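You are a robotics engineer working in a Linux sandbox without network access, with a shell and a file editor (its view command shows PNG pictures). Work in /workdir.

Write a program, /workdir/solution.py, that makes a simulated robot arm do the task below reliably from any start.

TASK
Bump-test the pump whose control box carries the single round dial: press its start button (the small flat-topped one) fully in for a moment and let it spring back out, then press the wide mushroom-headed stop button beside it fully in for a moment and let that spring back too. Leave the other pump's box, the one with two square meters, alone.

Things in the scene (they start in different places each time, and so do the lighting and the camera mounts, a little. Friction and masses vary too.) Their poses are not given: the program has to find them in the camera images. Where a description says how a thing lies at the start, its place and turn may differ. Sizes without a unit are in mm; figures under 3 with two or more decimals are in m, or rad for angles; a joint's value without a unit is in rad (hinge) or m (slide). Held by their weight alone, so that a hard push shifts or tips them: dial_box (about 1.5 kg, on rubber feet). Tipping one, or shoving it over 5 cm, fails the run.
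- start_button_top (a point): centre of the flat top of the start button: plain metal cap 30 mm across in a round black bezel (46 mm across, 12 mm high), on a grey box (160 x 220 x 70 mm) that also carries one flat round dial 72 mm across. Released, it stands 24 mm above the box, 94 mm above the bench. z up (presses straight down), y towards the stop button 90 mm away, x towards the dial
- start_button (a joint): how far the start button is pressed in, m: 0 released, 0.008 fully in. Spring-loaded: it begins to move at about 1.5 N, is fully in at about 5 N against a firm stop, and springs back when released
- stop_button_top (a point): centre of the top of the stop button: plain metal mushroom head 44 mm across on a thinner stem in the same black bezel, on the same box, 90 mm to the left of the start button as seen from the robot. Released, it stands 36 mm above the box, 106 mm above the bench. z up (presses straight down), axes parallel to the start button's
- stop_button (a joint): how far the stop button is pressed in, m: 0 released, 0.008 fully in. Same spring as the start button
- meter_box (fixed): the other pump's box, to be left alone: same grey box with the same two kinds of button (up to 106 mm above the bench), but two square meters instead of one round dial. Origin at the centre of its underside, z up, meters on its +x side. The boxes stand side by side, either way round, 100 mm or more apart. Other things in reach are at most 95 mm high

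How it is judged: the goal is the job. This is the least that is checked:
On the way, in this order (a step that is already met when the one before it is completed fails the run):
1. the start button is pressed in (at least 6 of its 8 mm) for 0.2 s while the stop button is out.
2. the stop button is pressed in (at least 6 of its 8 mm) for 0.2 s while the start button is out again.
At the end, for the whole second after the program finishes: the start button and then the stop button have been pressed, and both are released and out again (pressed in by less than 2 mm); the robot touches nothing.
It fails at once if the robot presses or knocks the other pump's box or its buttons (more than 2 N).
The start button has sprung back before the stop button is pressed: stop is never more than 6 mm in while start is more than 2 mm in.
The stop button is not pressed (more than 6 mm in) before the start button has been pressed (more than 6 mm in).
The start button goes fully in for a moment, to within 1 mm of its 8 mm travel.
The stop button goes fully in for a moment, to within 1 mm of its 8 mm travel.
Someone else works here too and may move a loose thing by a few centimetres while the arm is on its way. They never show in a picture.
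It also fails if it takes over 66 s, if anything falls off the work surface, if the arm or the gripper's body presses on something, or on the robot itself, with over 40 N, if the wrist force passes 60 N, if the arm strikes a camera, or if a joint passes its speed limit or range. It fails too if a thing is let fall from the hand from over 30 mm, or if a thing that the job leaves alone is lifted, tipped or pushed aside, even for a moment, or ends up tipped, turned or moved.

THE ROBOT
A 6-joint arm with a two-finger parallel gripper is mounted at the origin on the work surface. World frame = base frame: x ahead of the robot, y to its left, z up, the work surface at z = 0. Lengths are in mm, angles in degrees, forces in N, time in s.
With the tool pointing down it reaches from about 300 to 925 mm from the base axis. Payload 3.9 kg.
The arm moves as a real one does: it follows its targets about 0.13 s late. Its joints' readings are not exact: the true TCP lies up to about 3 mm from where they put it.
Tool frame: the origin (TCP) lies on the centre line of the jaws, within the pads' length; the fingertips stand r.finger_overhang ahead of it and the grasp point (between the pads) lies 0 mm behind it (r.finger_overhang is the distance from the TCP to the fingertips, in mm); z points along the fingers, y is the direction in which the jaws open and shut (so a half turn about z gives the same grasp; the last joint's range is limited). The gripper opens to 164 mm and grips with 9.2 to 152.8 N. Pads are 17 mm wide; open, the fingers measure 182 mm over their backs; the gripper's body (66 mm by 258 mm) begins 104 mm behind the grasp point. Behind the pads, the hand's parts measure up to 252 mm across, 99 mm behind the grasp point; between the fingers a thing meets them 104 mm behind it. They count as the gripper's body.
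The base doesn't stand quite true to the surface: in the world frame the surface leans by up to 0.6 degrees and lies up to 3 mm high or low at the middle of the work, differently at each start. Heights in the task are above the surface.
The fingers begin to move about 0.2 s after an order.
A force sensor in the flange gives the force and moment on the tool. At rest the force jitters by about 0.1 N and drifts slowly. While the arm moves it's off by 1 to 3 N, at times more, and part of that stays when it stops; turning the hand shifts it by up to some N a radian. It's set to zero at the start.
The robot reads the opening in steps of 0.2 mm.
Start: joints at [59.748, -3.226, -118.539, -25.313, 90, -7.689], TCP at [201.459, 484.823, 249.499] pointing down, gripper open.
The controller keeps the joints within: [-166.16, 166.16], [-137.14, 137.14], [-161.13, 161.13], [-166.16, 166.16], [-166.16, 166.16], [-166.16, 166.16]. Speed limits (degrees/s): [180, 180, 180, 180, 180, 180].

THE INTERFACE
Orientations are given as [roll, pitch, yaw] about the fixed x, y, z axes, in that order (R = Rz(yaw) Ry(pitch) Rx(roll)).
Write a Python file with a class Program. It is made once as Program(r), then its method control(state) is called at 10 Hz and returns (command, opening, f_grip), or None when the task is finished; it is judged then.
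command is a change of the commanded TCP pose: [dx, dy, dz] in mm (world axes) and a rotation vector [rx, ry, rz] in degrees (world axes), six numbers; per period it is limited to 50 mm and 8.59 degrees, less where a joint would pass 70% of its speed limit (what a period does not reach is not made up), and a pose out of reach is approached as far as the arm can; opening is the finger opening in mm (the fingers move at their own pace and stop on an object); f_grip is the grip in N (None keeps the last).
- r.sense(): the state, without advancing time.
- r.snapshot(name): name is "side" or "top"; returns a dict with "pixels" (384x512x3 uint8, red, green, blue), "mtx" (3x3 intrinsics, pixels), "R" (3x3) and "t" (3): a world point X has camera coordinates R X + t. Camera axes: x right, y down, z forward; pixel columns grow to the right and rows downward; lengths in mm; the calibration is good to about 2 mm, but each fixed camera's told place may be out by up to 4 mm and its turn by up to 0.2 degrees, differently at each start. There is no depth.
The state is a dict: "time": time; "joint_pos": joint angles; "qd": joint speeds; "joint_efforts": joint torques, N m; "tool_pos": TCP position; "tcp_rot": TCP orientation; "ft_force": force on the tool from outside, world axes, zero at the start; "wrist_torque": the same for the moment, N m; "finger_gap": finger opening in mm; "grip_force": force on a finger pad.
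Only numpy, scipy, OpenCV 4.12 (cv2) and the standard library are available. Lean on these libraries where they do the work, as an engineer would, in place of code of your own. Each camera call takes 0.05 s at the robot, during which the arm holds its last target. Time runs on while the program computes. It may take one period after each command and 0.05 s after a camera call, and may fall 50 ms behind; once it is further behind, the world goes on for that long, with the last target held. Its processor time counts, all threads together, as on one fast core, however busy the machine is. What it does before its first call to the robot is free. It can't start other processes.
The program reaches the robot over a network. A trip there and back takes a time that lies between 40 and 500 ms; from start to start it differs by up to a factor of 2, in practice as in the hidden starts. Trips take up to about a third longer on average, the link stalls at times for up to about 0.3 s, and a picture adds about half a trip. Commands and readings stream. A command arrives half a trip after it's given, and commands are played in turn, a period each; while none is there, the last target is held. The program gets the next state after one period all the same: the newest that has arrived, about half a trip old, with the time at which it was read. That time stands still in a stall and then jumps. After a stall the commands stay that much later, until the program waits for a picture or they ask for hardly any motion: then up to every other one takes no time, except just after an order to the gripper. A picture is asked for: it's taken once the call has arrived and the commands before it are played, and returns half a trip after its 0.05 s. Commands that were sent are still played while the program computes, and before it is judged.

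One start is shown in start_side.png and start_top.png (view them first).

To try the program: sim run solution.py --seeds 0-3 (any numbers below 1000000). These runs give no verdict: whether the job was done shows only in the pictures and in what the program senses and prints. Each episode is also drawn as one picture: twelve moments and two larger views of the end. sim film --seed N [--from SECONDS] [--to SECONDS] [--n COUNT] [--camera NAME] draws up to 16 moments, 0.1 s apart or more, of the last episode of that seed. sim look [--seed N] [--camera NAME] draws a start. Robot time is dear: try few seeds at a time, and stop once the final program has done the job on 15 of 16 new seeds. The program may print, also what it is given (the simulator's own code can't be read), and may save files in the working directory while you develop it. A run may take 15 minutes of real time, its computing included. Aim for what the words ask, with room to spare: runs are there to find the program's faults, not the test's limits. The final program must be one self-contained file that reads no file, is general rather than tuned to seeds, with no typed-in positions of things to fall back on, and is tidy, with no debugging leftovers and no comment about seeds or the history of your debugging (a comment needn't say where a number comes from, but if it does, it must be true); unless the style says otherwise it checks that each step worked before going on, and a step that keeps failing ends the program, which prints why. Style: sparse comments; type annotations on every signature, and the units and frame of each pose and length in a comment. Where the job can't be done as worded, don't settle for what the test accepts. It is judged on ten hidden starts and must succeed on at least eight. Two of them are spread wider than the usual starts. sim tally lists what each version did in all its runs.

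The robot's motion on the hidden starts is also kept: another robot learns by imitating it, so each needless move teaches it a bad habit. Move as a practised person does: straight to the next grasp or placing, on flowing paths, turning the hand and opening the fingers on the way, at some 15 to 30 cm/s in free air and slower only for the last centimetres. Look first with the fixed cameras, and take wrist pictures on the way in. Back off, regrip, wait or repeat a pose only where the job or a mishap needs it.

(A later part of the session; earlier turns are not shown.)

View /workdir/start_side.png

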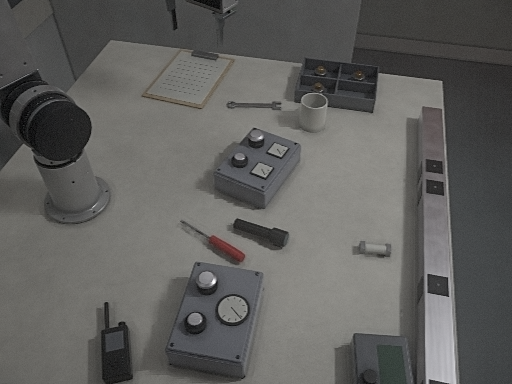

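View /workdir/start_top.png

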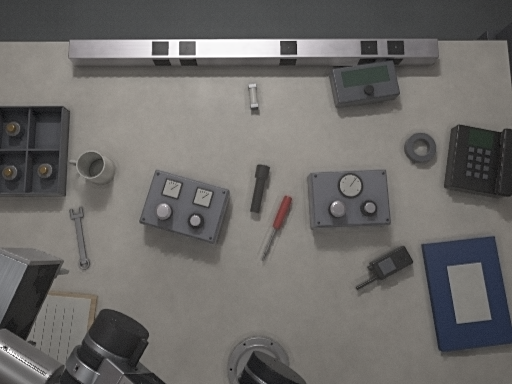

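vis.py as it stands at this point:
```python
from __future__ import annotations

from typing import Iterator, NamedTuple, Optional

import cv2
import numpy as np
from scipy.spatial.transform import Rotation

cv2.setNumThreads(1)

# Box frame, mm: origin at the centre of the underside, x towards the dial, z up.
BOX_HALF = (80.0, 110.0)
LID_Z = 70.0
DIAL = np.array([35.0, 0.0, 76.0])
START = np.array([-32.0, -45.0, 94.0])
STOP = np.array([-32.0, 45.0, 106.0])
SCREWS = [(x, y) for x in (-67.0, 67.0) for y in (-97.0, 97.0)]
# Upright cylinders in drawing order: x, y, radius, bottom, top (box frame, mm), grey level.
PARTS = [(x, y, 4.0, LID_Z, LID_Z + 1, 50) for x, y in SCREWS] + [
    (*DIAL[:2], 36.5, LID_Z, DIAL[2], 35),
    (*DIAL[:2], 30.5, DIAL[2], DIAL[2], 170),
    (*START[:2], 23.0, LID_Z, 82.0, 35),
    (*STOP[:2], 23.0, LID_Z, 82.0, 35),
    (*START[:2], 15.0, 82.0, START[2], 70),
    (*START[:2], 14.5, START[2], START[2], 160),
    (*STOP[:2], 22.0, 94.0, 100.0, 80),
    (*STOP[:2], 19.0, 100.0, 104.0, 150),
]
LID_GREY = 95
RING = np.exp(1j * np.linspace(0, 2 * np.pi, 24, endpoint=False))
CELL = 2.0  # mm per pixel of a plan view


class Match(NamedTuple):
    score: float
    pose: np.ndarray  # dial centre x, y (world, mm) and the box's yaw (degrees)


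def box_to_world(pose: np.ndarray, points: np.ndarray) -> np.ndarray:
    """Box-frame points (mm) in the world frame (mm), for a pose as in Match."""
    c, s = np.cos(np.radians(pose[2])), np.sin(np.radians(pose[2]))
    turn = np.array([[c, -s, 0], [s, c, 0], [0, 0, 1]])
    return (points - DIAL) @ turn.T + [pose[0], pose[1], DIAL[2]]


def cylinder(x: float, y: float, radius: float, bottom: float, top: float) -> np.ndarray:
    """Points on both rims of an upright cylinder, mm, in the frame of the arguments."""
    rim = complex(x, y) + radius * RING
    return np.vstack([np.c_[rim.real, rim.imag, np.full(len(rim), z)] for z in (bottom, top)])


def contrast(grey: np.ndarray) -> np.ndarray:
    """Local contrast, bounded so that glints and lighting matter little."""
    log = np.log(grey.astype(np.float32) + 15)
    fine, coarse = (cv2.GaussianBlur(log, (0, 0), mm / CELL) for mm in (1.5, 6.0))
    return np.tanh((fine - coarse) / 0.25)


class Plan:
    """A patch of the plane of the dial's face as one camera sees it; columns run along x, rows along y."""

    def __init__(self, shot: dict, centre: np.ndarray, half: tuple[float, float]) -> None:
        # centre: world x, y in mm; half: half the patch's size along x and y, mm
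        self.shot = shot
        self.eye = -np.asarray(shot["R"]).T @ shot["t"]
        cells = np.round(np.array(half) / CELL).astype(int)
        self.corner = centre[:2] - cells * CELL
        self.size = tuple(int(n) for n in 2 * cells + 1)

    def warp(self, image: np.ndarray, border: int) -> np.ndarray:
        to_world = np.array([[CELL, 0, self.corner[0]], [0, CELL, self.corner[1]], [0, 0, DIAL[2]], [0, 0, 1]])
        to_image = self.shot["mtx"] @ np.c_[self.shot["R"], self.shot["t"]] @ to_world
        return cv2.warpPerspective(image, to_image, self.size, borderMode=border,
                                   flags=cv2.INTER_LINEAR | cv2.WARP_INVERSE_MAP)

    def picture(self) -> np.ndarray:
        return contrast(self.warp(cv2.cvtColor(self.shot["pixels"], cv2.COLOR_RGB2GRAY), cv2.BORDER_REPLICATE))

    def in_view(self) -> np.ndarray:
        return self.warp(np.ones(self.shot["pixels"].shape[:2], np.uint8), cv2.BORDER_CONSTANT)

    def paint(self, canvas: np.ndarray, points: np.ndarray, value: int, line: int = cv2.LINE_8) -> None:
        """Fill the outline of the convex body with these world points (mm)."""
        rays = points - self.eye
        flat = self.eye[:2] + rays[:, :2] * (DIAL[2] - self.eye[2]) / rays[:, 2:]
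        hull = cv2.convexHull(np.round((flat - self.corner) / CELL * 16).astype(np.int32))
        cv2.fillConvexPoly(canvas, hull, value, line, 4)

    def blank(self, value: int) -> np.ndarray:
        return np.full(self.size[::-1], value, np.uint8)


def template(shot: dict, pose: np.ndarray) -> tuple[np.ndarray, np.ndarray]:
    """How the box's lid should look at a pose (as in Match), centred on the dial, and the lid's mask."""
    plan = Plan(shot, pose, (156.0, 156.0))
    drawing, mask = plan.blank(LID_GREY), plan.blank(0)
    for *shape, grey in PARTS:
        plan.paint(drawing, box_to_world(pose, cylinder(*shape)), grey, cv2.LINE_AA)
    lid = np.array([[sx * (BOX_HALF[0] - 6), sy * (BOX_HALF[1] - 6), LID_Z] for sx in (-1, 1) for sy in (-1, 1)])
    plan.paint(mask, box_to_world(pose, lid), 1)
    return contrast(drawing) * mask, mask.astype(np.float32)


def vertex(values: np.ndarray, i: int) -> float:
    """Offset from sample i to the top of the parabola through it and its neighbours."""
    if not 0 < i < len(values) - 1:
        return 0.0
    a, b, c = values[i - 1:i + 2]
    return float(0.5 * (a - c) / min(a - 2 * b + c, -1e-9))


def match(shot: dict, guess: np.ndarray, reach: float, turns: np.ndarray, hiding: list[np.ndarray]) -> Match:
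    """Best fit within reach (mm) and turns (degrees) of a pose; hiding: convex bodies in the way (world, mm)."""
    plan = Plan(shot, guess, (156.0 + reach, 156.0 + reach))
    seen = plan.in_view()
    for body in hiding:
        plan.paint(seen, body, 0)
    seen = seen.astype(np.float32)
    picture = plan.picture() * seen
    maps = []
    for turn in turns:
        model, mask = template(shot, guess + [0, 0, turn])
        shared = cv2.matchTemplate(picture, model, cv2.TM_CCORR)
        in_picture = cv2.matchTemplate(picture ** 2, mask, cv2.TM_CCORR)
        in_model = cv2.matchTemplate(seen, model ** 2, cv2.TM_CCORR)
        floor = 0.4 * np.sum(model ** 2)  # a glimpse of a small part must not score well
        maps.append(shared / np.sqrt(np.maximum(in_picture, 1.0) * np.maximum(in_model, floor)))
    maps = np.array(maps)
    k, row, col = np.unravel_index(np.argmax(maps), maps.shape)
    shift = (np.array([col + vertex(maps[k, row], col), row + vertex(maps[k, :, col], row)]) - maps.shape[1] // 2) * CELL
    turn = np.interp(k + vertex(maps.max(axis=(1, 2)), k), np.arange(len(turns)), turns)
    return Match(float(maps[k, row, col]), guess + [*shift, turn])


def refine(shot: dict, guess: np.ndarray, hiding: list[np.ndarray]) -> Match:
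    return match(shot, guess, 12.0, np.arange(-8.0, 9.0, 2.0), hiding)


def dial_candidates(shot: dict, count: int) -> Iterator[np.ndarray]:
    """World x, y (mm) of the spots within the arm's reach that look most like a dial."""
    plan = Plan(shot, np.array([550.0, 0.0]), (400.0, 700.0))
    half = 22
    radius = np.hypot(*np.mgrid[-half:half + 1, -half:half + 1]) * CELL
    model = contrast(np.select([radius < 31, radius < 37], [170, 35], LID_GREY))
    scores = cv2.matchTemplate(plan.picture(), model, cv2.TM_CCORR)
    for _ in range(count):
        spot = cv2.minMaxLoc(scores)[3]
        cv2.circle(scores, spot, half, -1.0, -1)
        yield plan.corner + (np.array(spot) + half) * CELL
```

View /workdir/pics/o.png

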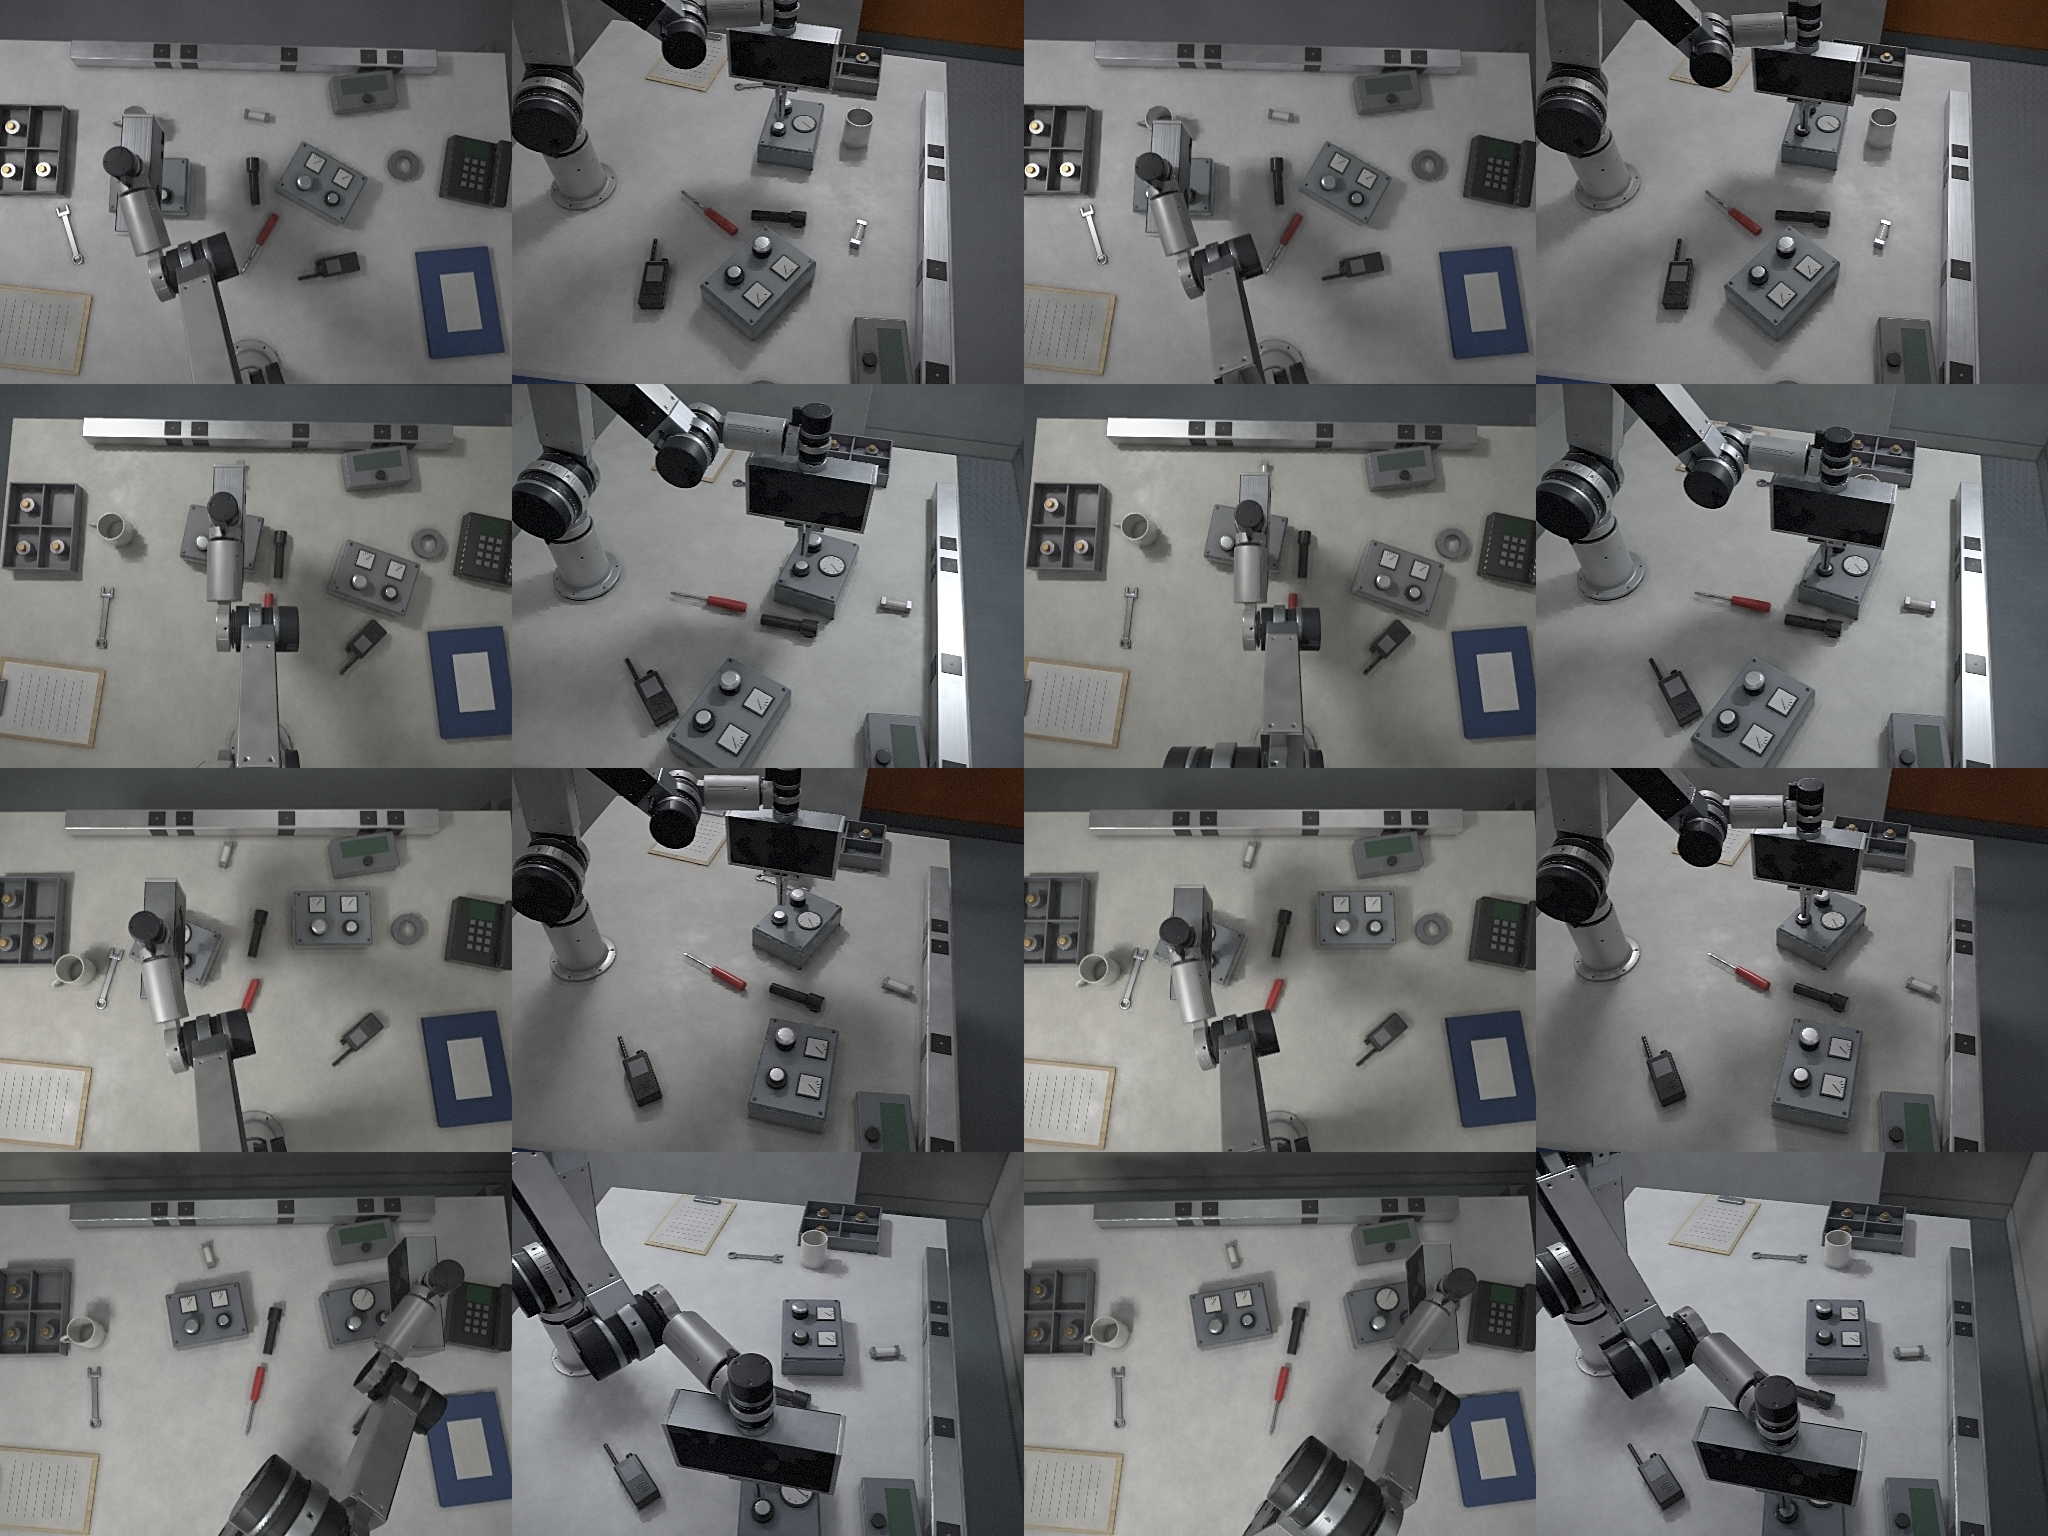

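```bash
cd /workdir; python3 - <<'E'
src=open('vis.py').read()
head=src[:src.index('def template(')]
head=head.replace('from __future__ import annotations\n\nfrom typing import Iterator, NamedTuple, Optional','"""Bump-test the pump whose box has the round dial: press start, then stop, with the shut fingertips."""\nfrom typing import Any, Generator, Iterator, NamedTuple, Optional')
head=head.replace('from scipy.spatial.transform import Rotation','from scipy.integrate import cumulative_trapezoid\nfrom scipy.interpolate import BPoly\nfrom scipy.spatial.transform import Rotation')
head=head.replace('''CELL = 2.0  # mm per pixel of a plan view
''','''CELL = 2.0  # mm per pixel of a plan view
LID_REACH = 156.0  # mm from the dial's centre, enough to hold the whole lid
GOOD_FIT, FAIR_FIT = 0.55, 0.42

PERIOD = 0.1  # s
FREE_SPEED, PRESS_SPEED = 280.0, 10.0  # mm/s
ACCELERATION = 700.0  # mm/s^2
HAND_YAW = 90.0  # degrees, world: the hand's long side lies across the side camera's view
HOVER = 35.0  # mm from the fingertips down to the start button during the last look
INNER_RADIUS = 420.0  # mm from the base axis, for the guide points of long moves
GRIP = 20.0  # N
UP = np.array([0.0, 0.0, 1.0])

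TRAVEL = 8.0  # mm
PRELOAD, SPRING_RATE = 1.5, 3.5 / TRAVEL  # N, N/mm
FIRM_FORCE = 7.5  # N, more than the spring alone can give
SEAT = 1.0  # mm commanded past the firm stop; the arm gives by this much
DWELL = 0.2  # s
ATTEMPTS = 3

Motion = Generator[np.ndarray, None, Any]  # yields TCP steps: world mm, world rotation vector in degrees


class StepFailed(Exception):
    pass


class View(NamedTuple):
    shot: dict
    bias: np.ndarray  # this camera's reading of a pose (as in Match) minus the best estimate of it
''')
body='''def block(centre: np.ndarray, yaw: float, along: tuple[float, float], across: float,
          heights: tuple[float, float]) -> np.ndarray:
    """World corners (mm) of a block, given by its extents (mm) from a world point and its yaw (degrees)."""
    corners = [[x, y, z] for x in along for y in (-across, across) for z in heights]
    return centre + Rotation.from_euler("z", yaw, degrees=True).apply(corners)


def robot_outline(tcp: np.ndarray) -> list[np.ndarray]:
    """Convex bodies (world, mm) round the shut fingers, hand, wrist and forearm, for a TCP (world, mm)."""
    outward = np.degrees(np.arctan2(tcp[1], tcp[0]))
    return [block(tcp, HAND_YAW, (-12, 12), 14, (-14, 100)),
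            block(tcp, HAND_YAW, (-22, 22), 50, (85, 110)),
            block(tcp, HAND_YAW, (-38, 38), 134, (100, 235)),
            tcp + cylinder(0, 0, 45, 230, 370),
            block(tcp, outward, (-200, 0), 45, (270, 360)),
            block(tcp, outward, (-450, -170), 85, (260, 420))]


def template(shot: dict, pose: np.ndarray) -> tuple[np.ndarray, np.ndarray]:
    """How the box's lid should look at a pose (as in Match), centred on the dial, and the lid's mask."""
    plan = Plan(shot, pose, (LID_REACH, LID_REACH))
    drawing, mask = plan.blank(LID_GREY), plan.blank(0)
    for *shape, grey in PARTS:
        plan.paint(drawing, box_to_world(pose, cylinder(*shape)), grey, cv2.LINE_AA)
    lid = block(LID_Z * UP, 0, (6 - BOX_HALF[0], BOX_HALF[0] - 6), BOX_HALF[1] - 6, (0, 0))
    plan.paint(mask, box_to_world(pose, lid), 1)
    return contrast(drawing) * mask, mask.astype(np.float32)


def visible_share(shot: dict, pose: np.ndarray, hiding: list[np.ndarray]) -> float:
    """Share of the lid's pattern that a camera sees at a pose (as in Match), past bodies (world, mm)."""
    pattern = template(shot, pose)[0] ** 2
    return float(np.sum(pattern * Plan(shot, pose, (LID_REACH, LID_REACH)).visible(hiding)) / pattern.sum())


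def vertex(values: np.ndarray, i: int) -> float:
    """Offset from sample i to the top of the parabola through it and its neighbours."""
    if not 0 < i < len(values) - 1:
        return 0.0
    a, b, c = values[i - 1:i + 2]
    return float(0.5 * (a - c) / min(a - 2 * b + c, -1e-9))


def match(views: list[View], guess: np.ndarray, reach: float, turns: np.ndarray, hiding: list[np.ndarray]) -> Match:
    """Best fit within reach (mm) and turns (degrees) of a pose; hiding: bodies in the way (world, mm)."""
    sums, whole = 0.0, 0.0
    for shot, bias in views:
        plan = Plan(shot, guess + bias, (LID_REACH + reach, LID_REACH + reach))
        seen = plan.visible(hiding)
        picture = plan.picture() * seen
        terms = []
        for turn in turns:
            model, mask = template(shot, guess + bias + [0, 0, turn])
            pairs = (picture, model), (picture ** 2, mask), (seen, model ** 2)
            terms.append([cv2.matchTemplate(*pair, cv2.TM_CCORR) for pair in pairs])
        sums = sums + np.array(terms)
        whole = max(whole, np.sum(model ** 2))
    shared, in_picture, in_model = sums.swapaxes(0, 1)
    # Normalised correlation over the visible part; a mere glimpse must not score well.
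    scores = shared / np.sqrt(np.maximum(in_picture, 1.0) * np.maximum(in_model, 0.6 * whole))
    k, row, col = np.unravel_index(np.argmax(scores), scores.shape)
    spot = np.array([col + vertex(scores[k, row], col), row + vertex(scores[k, :, col], row)])
    turn = np.interp(k + vertex(scores.max(axis=(1, 2)), k), np.arange(len(turns)), turns)
    return Match(float(scores[k, row, col]), guess + [*(spot - scores.shape[1] // 2) * CELL, turn])


def refine(views: list[View], guess: np.ndarray, hiding: list[np.ndarray]) -> Match:
    """Fine fit near a pose (as in Match)."""
    return match(views, guess, 18.0, np.arange(-6.0, 7.0, 2.0), hiding)


'''+src[src.index('def dial_candidates'):]+'''

def find_box(top: dict, side: dict) -> tuple[np.ndarray, dict[str, View]]:
    """The dial box's pose (as in Match) from two clear pictures, and each camera's view of it."""
    plain = np.zeros(3)
    above, aside = [View(top, plain)], [View(side, plain)]
    fits = [match(above, np.r_[spot, 0], 6.0, np.arange(-96.0, 97.0, 8.0), []) for spot in dial_candidates(top, 3)]
    by_top = refine(above, max(fits, key=lambda fit: fit.score).pose, [])
    if by_top.score < GOOD_FIT:
        raise StepFailed(f"no box with a round dial in view (best fit {by_top.score:.2f})")
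    by_side = refine(aside, by_top.pose, [])
    gap = by_side.pose - by_top.pose if by_side.score > FAIR_FIT else plain
    # The slanting side view suffers more from the bench's uncertain height, so it counts for less.
    return by_top.pose + 0.35 * gap, {"top": View(top, -0.35 * gap), "side": View(side, 0.65 * gap)}


def curve(guides: list[np.ndarray], end_speed: float) -> np.ndarray:
    """Points (world, mm), a period apart, along a Bezier curve from rest to end_speed (mm/s)."""
    points = BPoly(np.array(guides)[:, None], [0, 1])(np.linspace(0, 1, 400))
    s = np.r_[0, np.cumsum(np.linalg.norm(np.diff(points, axis=0), axis=1) + 1e-9)]
    left = s[-1] - s
    limits = [np.sqrt(15.0 ** 2 + 2 * ACCELERATION * s), np.sqrt(end_speed ** 2 + 2 * ACCELERATION * left),
              end_speed + 6.0 * left]  # a soft arrival keeps inertia out of the force reading
    t = cumulative_trapezoid(1 / np.minimum(np.min(limits, axis=0), FREE_SPEED), s, initial=0)
    ticks = np.linspace(0, t[-1], int(np.ceil(t[-1] / PERIOD)) + 1)[1:]
    return np.column_stack([np.interp(ticks, t, axis) for axis in points.T])


def fit_spring(z: np.ndarray, force: np.ndarray) -> tuple[Optional[float], float]:
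    """TCP height (world, mm) at which the spring was met, None if it was not, and the force reading's offset (N)."""
    onsets = np.arange(z.min() - 0.05, z.max(), 0.1)
    depth = onsets[:, None] - z
    rest = force - np.where(depth > 0, PRELOAD + SPRING_RATE * depth, 0)
    misfit = rest.var(axis=1) * len(z)
    best = int(np.argmin(misfit))
    offset = float(rest[best].mean())
    if best == 0:
        return None, offset
    return float(onsets[misfit < misfit[best] + 0.3].mean()), offset


class Program:
    def __init__(self, r: Any) -> None:
        self.r = r
        self.state = r.sense()
        self.target = np.array(self.state["tool_pos"], float)  # commanded TCP, world, mm
        self.yaw = float(self.state["tcp_rot"][2])  # commanded, world, degrees
        self.home = self.target.copy()  # TCP from where the arm hides nothing, world, mm
        self.pose = np.zeros(3)  # the dial box, as in Match
        self.views: dict[str, View] = {}
        self.steps = self.job()

    def control(self, state: dict) -> Optional[tuple[np.ndarray, float, float]]:
        self.state = state
        try:
            return next(self.steps), 0.0, GRIP
        except StopIteration:
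            return None
        except StepFailed as failure:
            print(f"Gave up: {failure}")
            return None

    def job(self) -> Motion:
        self.survey()
        yield from self.travel(self.above(START) + HOVER * UP)
        yield from self.look_again()
        self.check_ready()
        level = yield from self.operate("start", START, 0.0, 7.0)
        yield from self.operate("stop", STOP, level, 2.5)
        yield from self.lift()
        yield from self.confirm_clear()
        print("Pressed start, then stop; both released.")

    def above(self, button: np.ndarray) -> np.ndarray:
        """TCP (world, mm) at which the fingertips should just touch a button's top (box frame, mm)."""
        return box_to_world(self.pose, button) + self.r.finger_overhang * UP

    def survey(self) -> None:
        for attempt in range(1, ATTEMPTS + 1):
            try:
                self.pose, self.views = find_box(self.r.snapshot("top"), self.r.snapshot("side"))
                return
            except StepFailed:
                if attempt == ATTEMPTS:
                    raise

    def track(self) -> bool:
        """Find the box again from just above it, in case someone has moved it."""
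        hiding = robot_outline(self.target)
        fresh = []
        for name in sorted(self.views, key=lambda n: -visible_share(self.views[n].shot, self.pose, hiding)):
            fresh.append(View(self.r.snapshot(name), self.views[name].bias))
            fit = match(fresh, self.pose, 70.0, np.arange(-24.0, 25.0, 6.0), hiding)
            fit = refine(fresh, fit.pose, hiding)
            if fit.score > GOOD_FIT:
                break
        if fit.score < FAIR_FIT:
            return False
        buttons = np.array([START, STOP])
        if np.abs(box_to_world(fit.pose, buttons) - box_to_world(self.pose, buttons)).max() > 3.0:
            self.pose = fit.pose
        return True

    def look_again(self) -> Motion:
        if not self.track():
            hover = self.target - self.above(START)
            yield from self.travel(self.home)
            self.survey()
            yield from self.travel(self.above(START) + hover)

    def check_ready(self) -> None:
        self.state = self.r.sense()
        if self.state["finger_gap"] > 5.0:
            raise StepFailed("the fingers did not shut")

    def operate(self, name: str, button: np.ndarray, level: float, doubt: float) -> Motion:
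        """Press a button (box frame, mm) expected level +- doubt (mm) over its nominal height; returns the true level."""
        for _ in range(ATTEMPTS):
            touch = self.above(button) + level * UP
            yield from self.approach(touch + (doubt + 1.0) * UP)
            bottom = yield from self.press(touch, doubt)
            if bottom is not None:
                return level + bottom + TRAVEL - touch[2]
            print(f"Missed the {name} button.")
            yield from self.lift()
            yield from self.look_again()
        raise StepFailed(f"could not press the {name} button")

    def press(self, touch: np.ndarray, doubt: float) -> Motion:
        """Push down through TCP touch +- doubt (world, mm); returns the TCP height at the firm stop, None on a miss."""
        samples: dict[float, tuple[float, float]] = {}  # time: TCP height (world, mm), upward force (N)
        onset, offset, floor = None, None, touch[2] + doubt - TRAVEL
        deadline = self.state["time"] + 9.0
        while self.state["time"] < deadline:
            tcp, force = self.state["tool_pos"], self.state["ft_force"][2]
            if np.hypot(*(tcp - touch)[:2]) < 6.0 and tcp[2] < touch[2] + doubt + 10.0:
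                if offset is not None and force - offset > FIRM_FORCE:
                    if onset is None or abs(onset - tcp[2] - TRAVEL) > 3.0:
                        return None
                    yield from self.hold()
                    return float(tcp[2])
                samples[self.state["time"]] = tcp[2], force
                onset, offset = fit_spring(*np.array(list(samples.values())).T)
                # Readings come late and the stop is stiff, so never command past where the stop can lie.
                if onset is not None:
                    floor = min(onset, touch[2] + doubt) - TRAVEL - SEAT
                elif tcp[2] > touch[2] - doubt - 2.0:
                    floor = max(min(tcp[2], touch[2] + doubt), touch[2]) - TRAVEL
                else:
                    return None
                floor = min(floor, tcp[2] - 1.3 * SEAT)
            drop = np.clip(self.target[2] - floor, 0.0, PRESS_SPEED * PERIOD)
            yield self.step(self.target - drop * UP)
        return None

    def hold(self) -> Motion:
        until = self.state["time"] + DWELL
        while self.state["time"] < until:
            yield self.step(self.target)

    def confirm_clear(self) -> Motion:
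        for _ in range(30):
            if self.state["tool_pos"][2] > self.above(STOP)[2] + 12.0:
                return
            yield self.step(self.target)
        raise StepFailed("the fingers did not come clear of the stop button")

    def travel(self, goal: np.ndarray) -> Motion:
        """Sweep to a TCP (world, mm) over the things on the bench, turning the hand on the way."""
        guides = [self.target + share * (goal - self.target) for share in (0.3, 0.85)]
        for guide in guides:
            guide[:2] *= max(1.0, INNER_RADIUS / np.hypot(*guide[:2]))
            guide[2] = max(guide[2], min(self.target[2], goal[2]) + 50.0)
        points = curve([self.target, *guides, goal], 30.0)
        ease = 0.5 - 0.5 * np.cos(np.linspace(0, np.pi, len(points) + 1))
        for point, turn in zip(points, np.diff(ease) * (HAND_YAW - self.yaw)):
            yield self.step(point, turn)

    def approach(self, goal: np.ndarray) -> Motion:
        """Come down on a TCP (world, mm) at pressing speed, hopping up first if starting lower."""
        apex = goal[2] + 32.0 if self.target[2] < goal[2] else self.target[2]
        guides = [self.target, np.r_[self.target[:2], apex], np.r_[goal[:2], apex], goal]
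        for point in curve(guides, PRESS_SPEED):
            yield self.step(point)

    def lift(self) -> Motion:
        goal = np.r_[self.target[:2], self.above(STOP)[2] + HOVER]
        for point in curve([self.target, goal], 30.0):
            yield self.step(point)

    def step(self, point: np.ndarray, turn: float = 0.0) -> np.ndarray:
        """Command that moves the TCP to a point (world, mm) and turns it about the vertical (degrees)."""
        command = np.r_[point - self.target, 0.0, 0.0, turn]
        self.target, self.yaw = point, self.yaw + turn
        return command
'''
head=head.replace('''    def in_view(self) -> np.ndarray:
        return self.warp(np.ones(self.shot["pixels"].shape[:2], np.uint8), cv2.BORDER_CONSTANT)
''','''    def visible(self, hiding: list[np.ndarray]) -> np.ndarray:
        """1 where the patch is in the picture and behind none of the convex bodies (world, mm), else 0."""
        seen = self.warp(np.ones(self.shot["pixels"].shape[:2], np.uint8), cv2.BORDER_CONSTANT)
        for body in hiding:
            self.paint(seen, body, 0)
        return seen.astype(np.float32)
''')
open('solution.py','w').write(head+body)
E
cat > t2.py <<'E'
from solution import *; import pickle,time
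np.set_printoptions(suppress=True,precision=1)
rows=[]
for i in range(4):
    L,P=pickle.load(open(f'log/p{i}.pkl','rb'))
    t=time.process_time();pose,V=find_box(P[0]['top'],P[0]['side']);print(pose,time.process_time()-t)
    tcp=P[1]['st']['tool_pos'];H=robot_outline(tcp);o=[]
    for ns in(['top'],['side'],['top','side']):
        vs=[View(P[1][n],V[n].bias) for n in ns];t=time.process_time()
        f=match(vs,pose+[30,-25,9],70.,np.arange(-24.,25,6),H);f=refine(vs,f.pose,H)
        print('  ',ns,round(visible_share(vs[0].shot,pose,H),2),round(f.score,2),f.pose-pose,round(time.process_time()-t,2))
    for n in V:
        s=P[1][n];im=cv2.resize(s['pixels'][...,::-1],None,fx=1.5,fy=1.5)
        for b in H:
            p=(b@np.array(s['R']).T+s['t'])@np.array(s['mtx']).T;cv2.polylines(im,[cv2.convexHull((p[:,:2]/p[:,2:]*1.5).astype('i4'))],True,(0,255,0))
        o.append(im)
    rows.append(np.hstack(o))
cv2.imwrite('pics/o.png',np.vstack(rows[1:]))
E
python3 t2.py
```

View /workdir/pics/o.png

```text
[555.9 299.9  -0.1] 0.3773779159999999
   ['top'] 0.09 0.26 [  5.1 -74.4   9.3] 0.09
   ['side'] 0.88 0.67 [-0.5 -0.2  1.6] 0.08
   ['top', 'side'] 0.09 0.65 [-0.6  0.2  0.9] 0.16
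[629.  114.4  -9.8] 0.39232041100000026
   ['top'] 0.08 0.23 [ 52.5 -28.4  25.5] 0.09
   ['side'] 0.91 0.67 [-0.3  0.7  0.8] 0.09
   ['top', 'side'] 0.08 0.65 [-0.   0.5  0.5] 0.16
[576.8 208.8 -22.4] 0.38744486
   ['top'] 0.14 0.35 [0.2 0.1 0.4] 0.09
   ['side'] 1.0 0.64 [-0.1  0.1  0.5] 0.08
   ['top', 'side'] 0.14 0.65 [-0.1  0.3  0.4] 0.16
[ 626.2 -305.7   10.1] 0.38367148800000006
   ['top'] 0.79 0.75 [-0.5 -0.  -0.2] 0.09
   ['side'] 0.43 0.68 [0.6 0.8 0.2] 0.09
   ['top', 'side'] 0.79 0.75 [-0.3  0.6  0.9] 0.17
```

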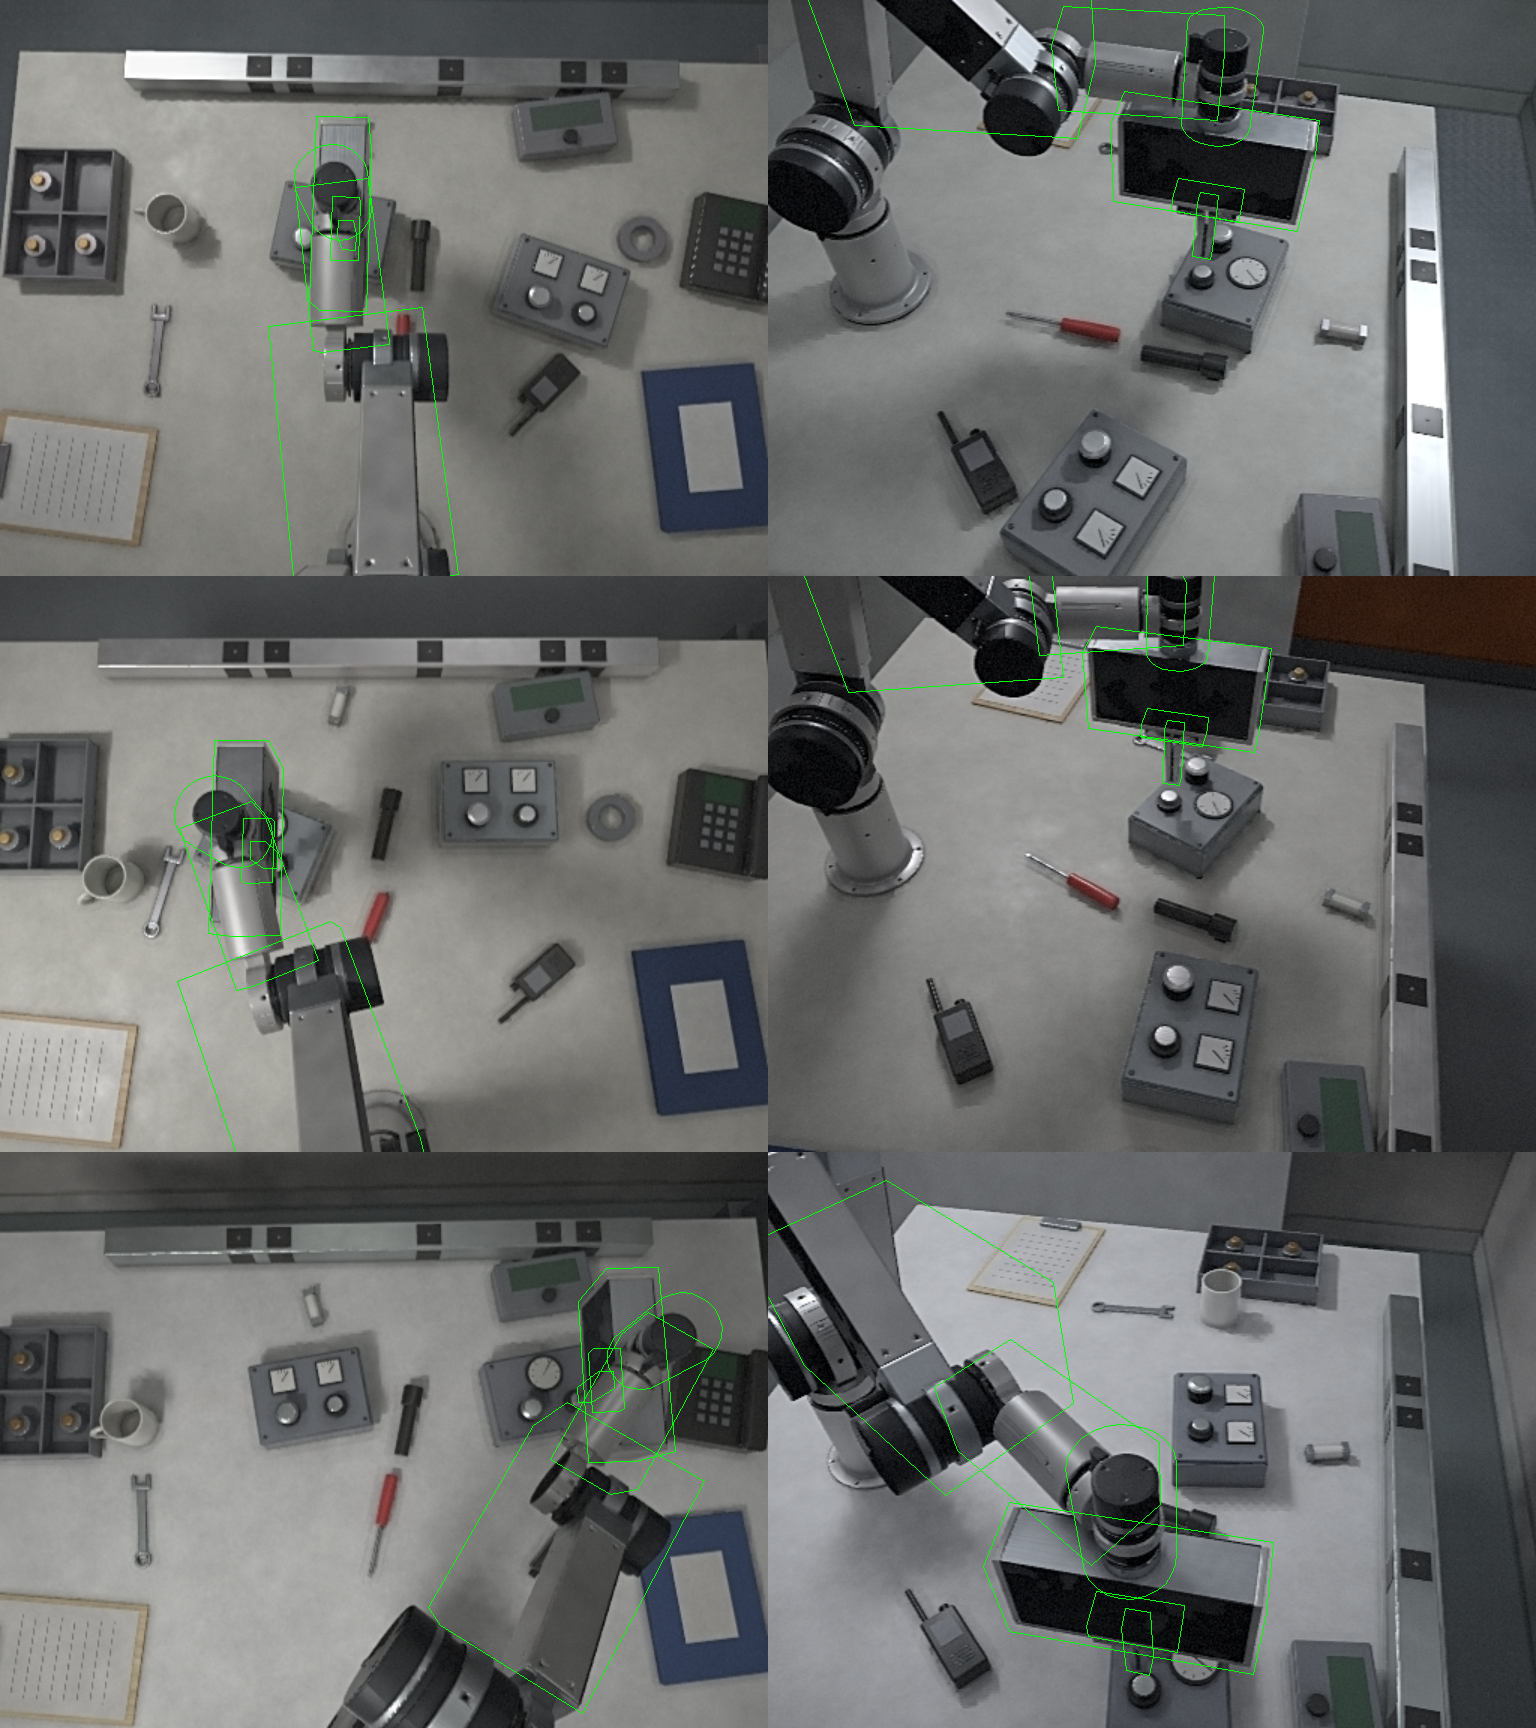

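```bash
cd /workdir; python3 - <<'E'
s=open('solution.py').read()
s=s.replace('''(270, 360)),
            block(tcp, outward, (-450, -170), 85, (260, 420))]''','''(270, 360))]''').replace("hand, wrist and forearm","hand and wrist")
s=s.replace("SEAT = 1.0","SEAT = 1.3").replace("1.3 * SEAT","SEAT")
open('solution.py','w').write(s)
E
cat > wrap.txt <<'E'

import pickle,os
np.set_printoptions(suppress=True,precision=1)
Base=Program
class Program(Base):
    def __init__(s,r):
        s.log=[];s.pics=[];snap=r.snapshot
        class R:
            finger_overhang=r.finger_overhang
            sense=staticmethod(r.sense)
            def snapshot(_,n):
                p=snap(n);s.pics.append((n,p,s.target.copy()));return p
        super().__init__(R())
    def control(s,st):
        c=super().control(st)
        s.log.append(np.r_[st['time'],s.target,st['tool_pos'],st['ft_force']])
        if c is None:
            f='log/r%d.pkl'%len(os.listdir('log'));print(f);pickle.dump((np.array(s.log),s.pics),open(f,'wb'))
        return c
    def track(s):
        p=s.pose.copy();n=len(s.pics);ok=super().track();print('track',ok,p,s.pose-p,[q[0] for q in s.pics[n:]],s.state['time']);return ok
    def press(s,touch,doubt):
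        n=len(s.log);b=yield from super().press(touch,doubt)
        print('press level err',b and round(b+8-touch[2],1),'dur %.1f'%(.1*(len(s.log)-n)),'F',s.state['ft_force']);return b
E
cat solution.py wrap.txt > dev.py; sim run dev.py --seeds 4-9
```

```text
seed 4: ran (13.09 s, 0.29 s of it while the program computed)
  peaks (forces smoothed over 0.04 s; joint_speed as a share of its limit): {'wrist_N': 24.29, 'joint_speed': 0.32}
  printed:
    track True [ 461.  -264.7  -27.6] [0. 0. 0.] ['side'] 4.4417
    press level err 6.1 dur 1.9 F [-3.9  1.8 11.5]
    press level err -0.9 dur 2.0 F [-6.5  3.9 16.2]
    Pressed start, then stop; both released.
    log/r5.pkl
seed 5: ran (13.86 s, 0.29 s of it while the program computed)
  peaks (forces smoothed over 0.04 s; joint_speed as a share of its limit): {'wrist_N': 22.59, 'joint_speed': 0.28}
  printed:
    track True [529.7 260.5   4.5] [0. 0. 0.] ['side'] 3.5167
    press level err 2.6 dur 2.4 F [-12.9  -3.7  19.2]
    press level err 0.5 dur 2.4 F [-7.3 -4.8 16.2]
    Pressed start, then stop; both released.
    log/r6.pkl
seed 6: ran (11.59 s, 0.3 s of it while the program computed)
  peaks (forces smoothed over 0.04 s; joint_speed as a share of its limit): {'wrist_N': 37.99, 'joint_speed': 0.29}
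  printed:
    track True [478.3 266.1  18.8] [0. 0. 0.] ['side'] 3.025
    press level err 4.9 dur 1.9 F [-22.3  -4.9  32.3]
    press level err 0.1 dur 1.9 F [-11.4  -5.4  19.5]
    Pressed start, then stop; both released.
    log/r4.pkl
seed 7: ran (14.52 s, 0.28 s of it while the program computed)
  peaks (forces smoothed over 0.04 s; joint_speed as a share of its limit): {'wrist_N': 21.8, 'joint_speed': 0.27}
  printed:
    track True [ 626.2 -297.7  -14. ] [0. 0. 0.] ['top'] 5.0417
    press level err 1.0 dur 2.4 F [-9.4  8.3 17.7]
    press level err 0.6 dur 2.0 F [-5.5  2.4 11. ]
    Pressed start, then stop; both released.
    log/r7.pkl
seed 8: ran (13.77 s, 0.32 s of it while the program computed)
  peaks (forces smoothed over 0.04 s; joint_speed as a share of its limit): {'wrist_N': 23.9, 'joint_speed': 0.26}
  printed:
    track True [537.6 334.6  28.3] [0. 0. 0.] ['side'] 3.5583
    press level err 1.5 dur 2.5 F [-9.2 -5.5 18.3]
    press level err -0.2 dur 2.2 F [-2.9 -4.3 11.7]
    Pressed start, then stop; both released.
    log/r9.pkl
seed 9: ran (14.03 s, 0.36 s of it while the program computed)
  peaks (forces smoothed over 0.04 s; joint_speed as a share of its limit): {'wrist_N': 25.08, 'joint_speed': 0.28}
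  printed:
    track True [ 566.2 -152.8   29.1] [0. 0. 0.] ['top'] 4.7417
    press level err 1.9 dur 2.2 F [-13.1   6.3  20.5]
    press level err -0.5 dur 2.0 F [-10.9   4.4  18.6]
    Pressed start, then stop; both released.
    log/r8.pkl
seed 4 drawn, picture: /workdir/pics/film_22_4.png
seed 5 drawn, picture: /workdir/pics/film_22_5.png
seed 6 drawn, picture: /workdir/pics/film_22_6.png
seed 7 drawn, picture: /workdir/pics/film_22_7.png
seed 8 drawn, picture: /workdir/pics/film_22_8.png
seed 9 drawn, picture: /workdir/pics/film_22_9.png
6 run
```

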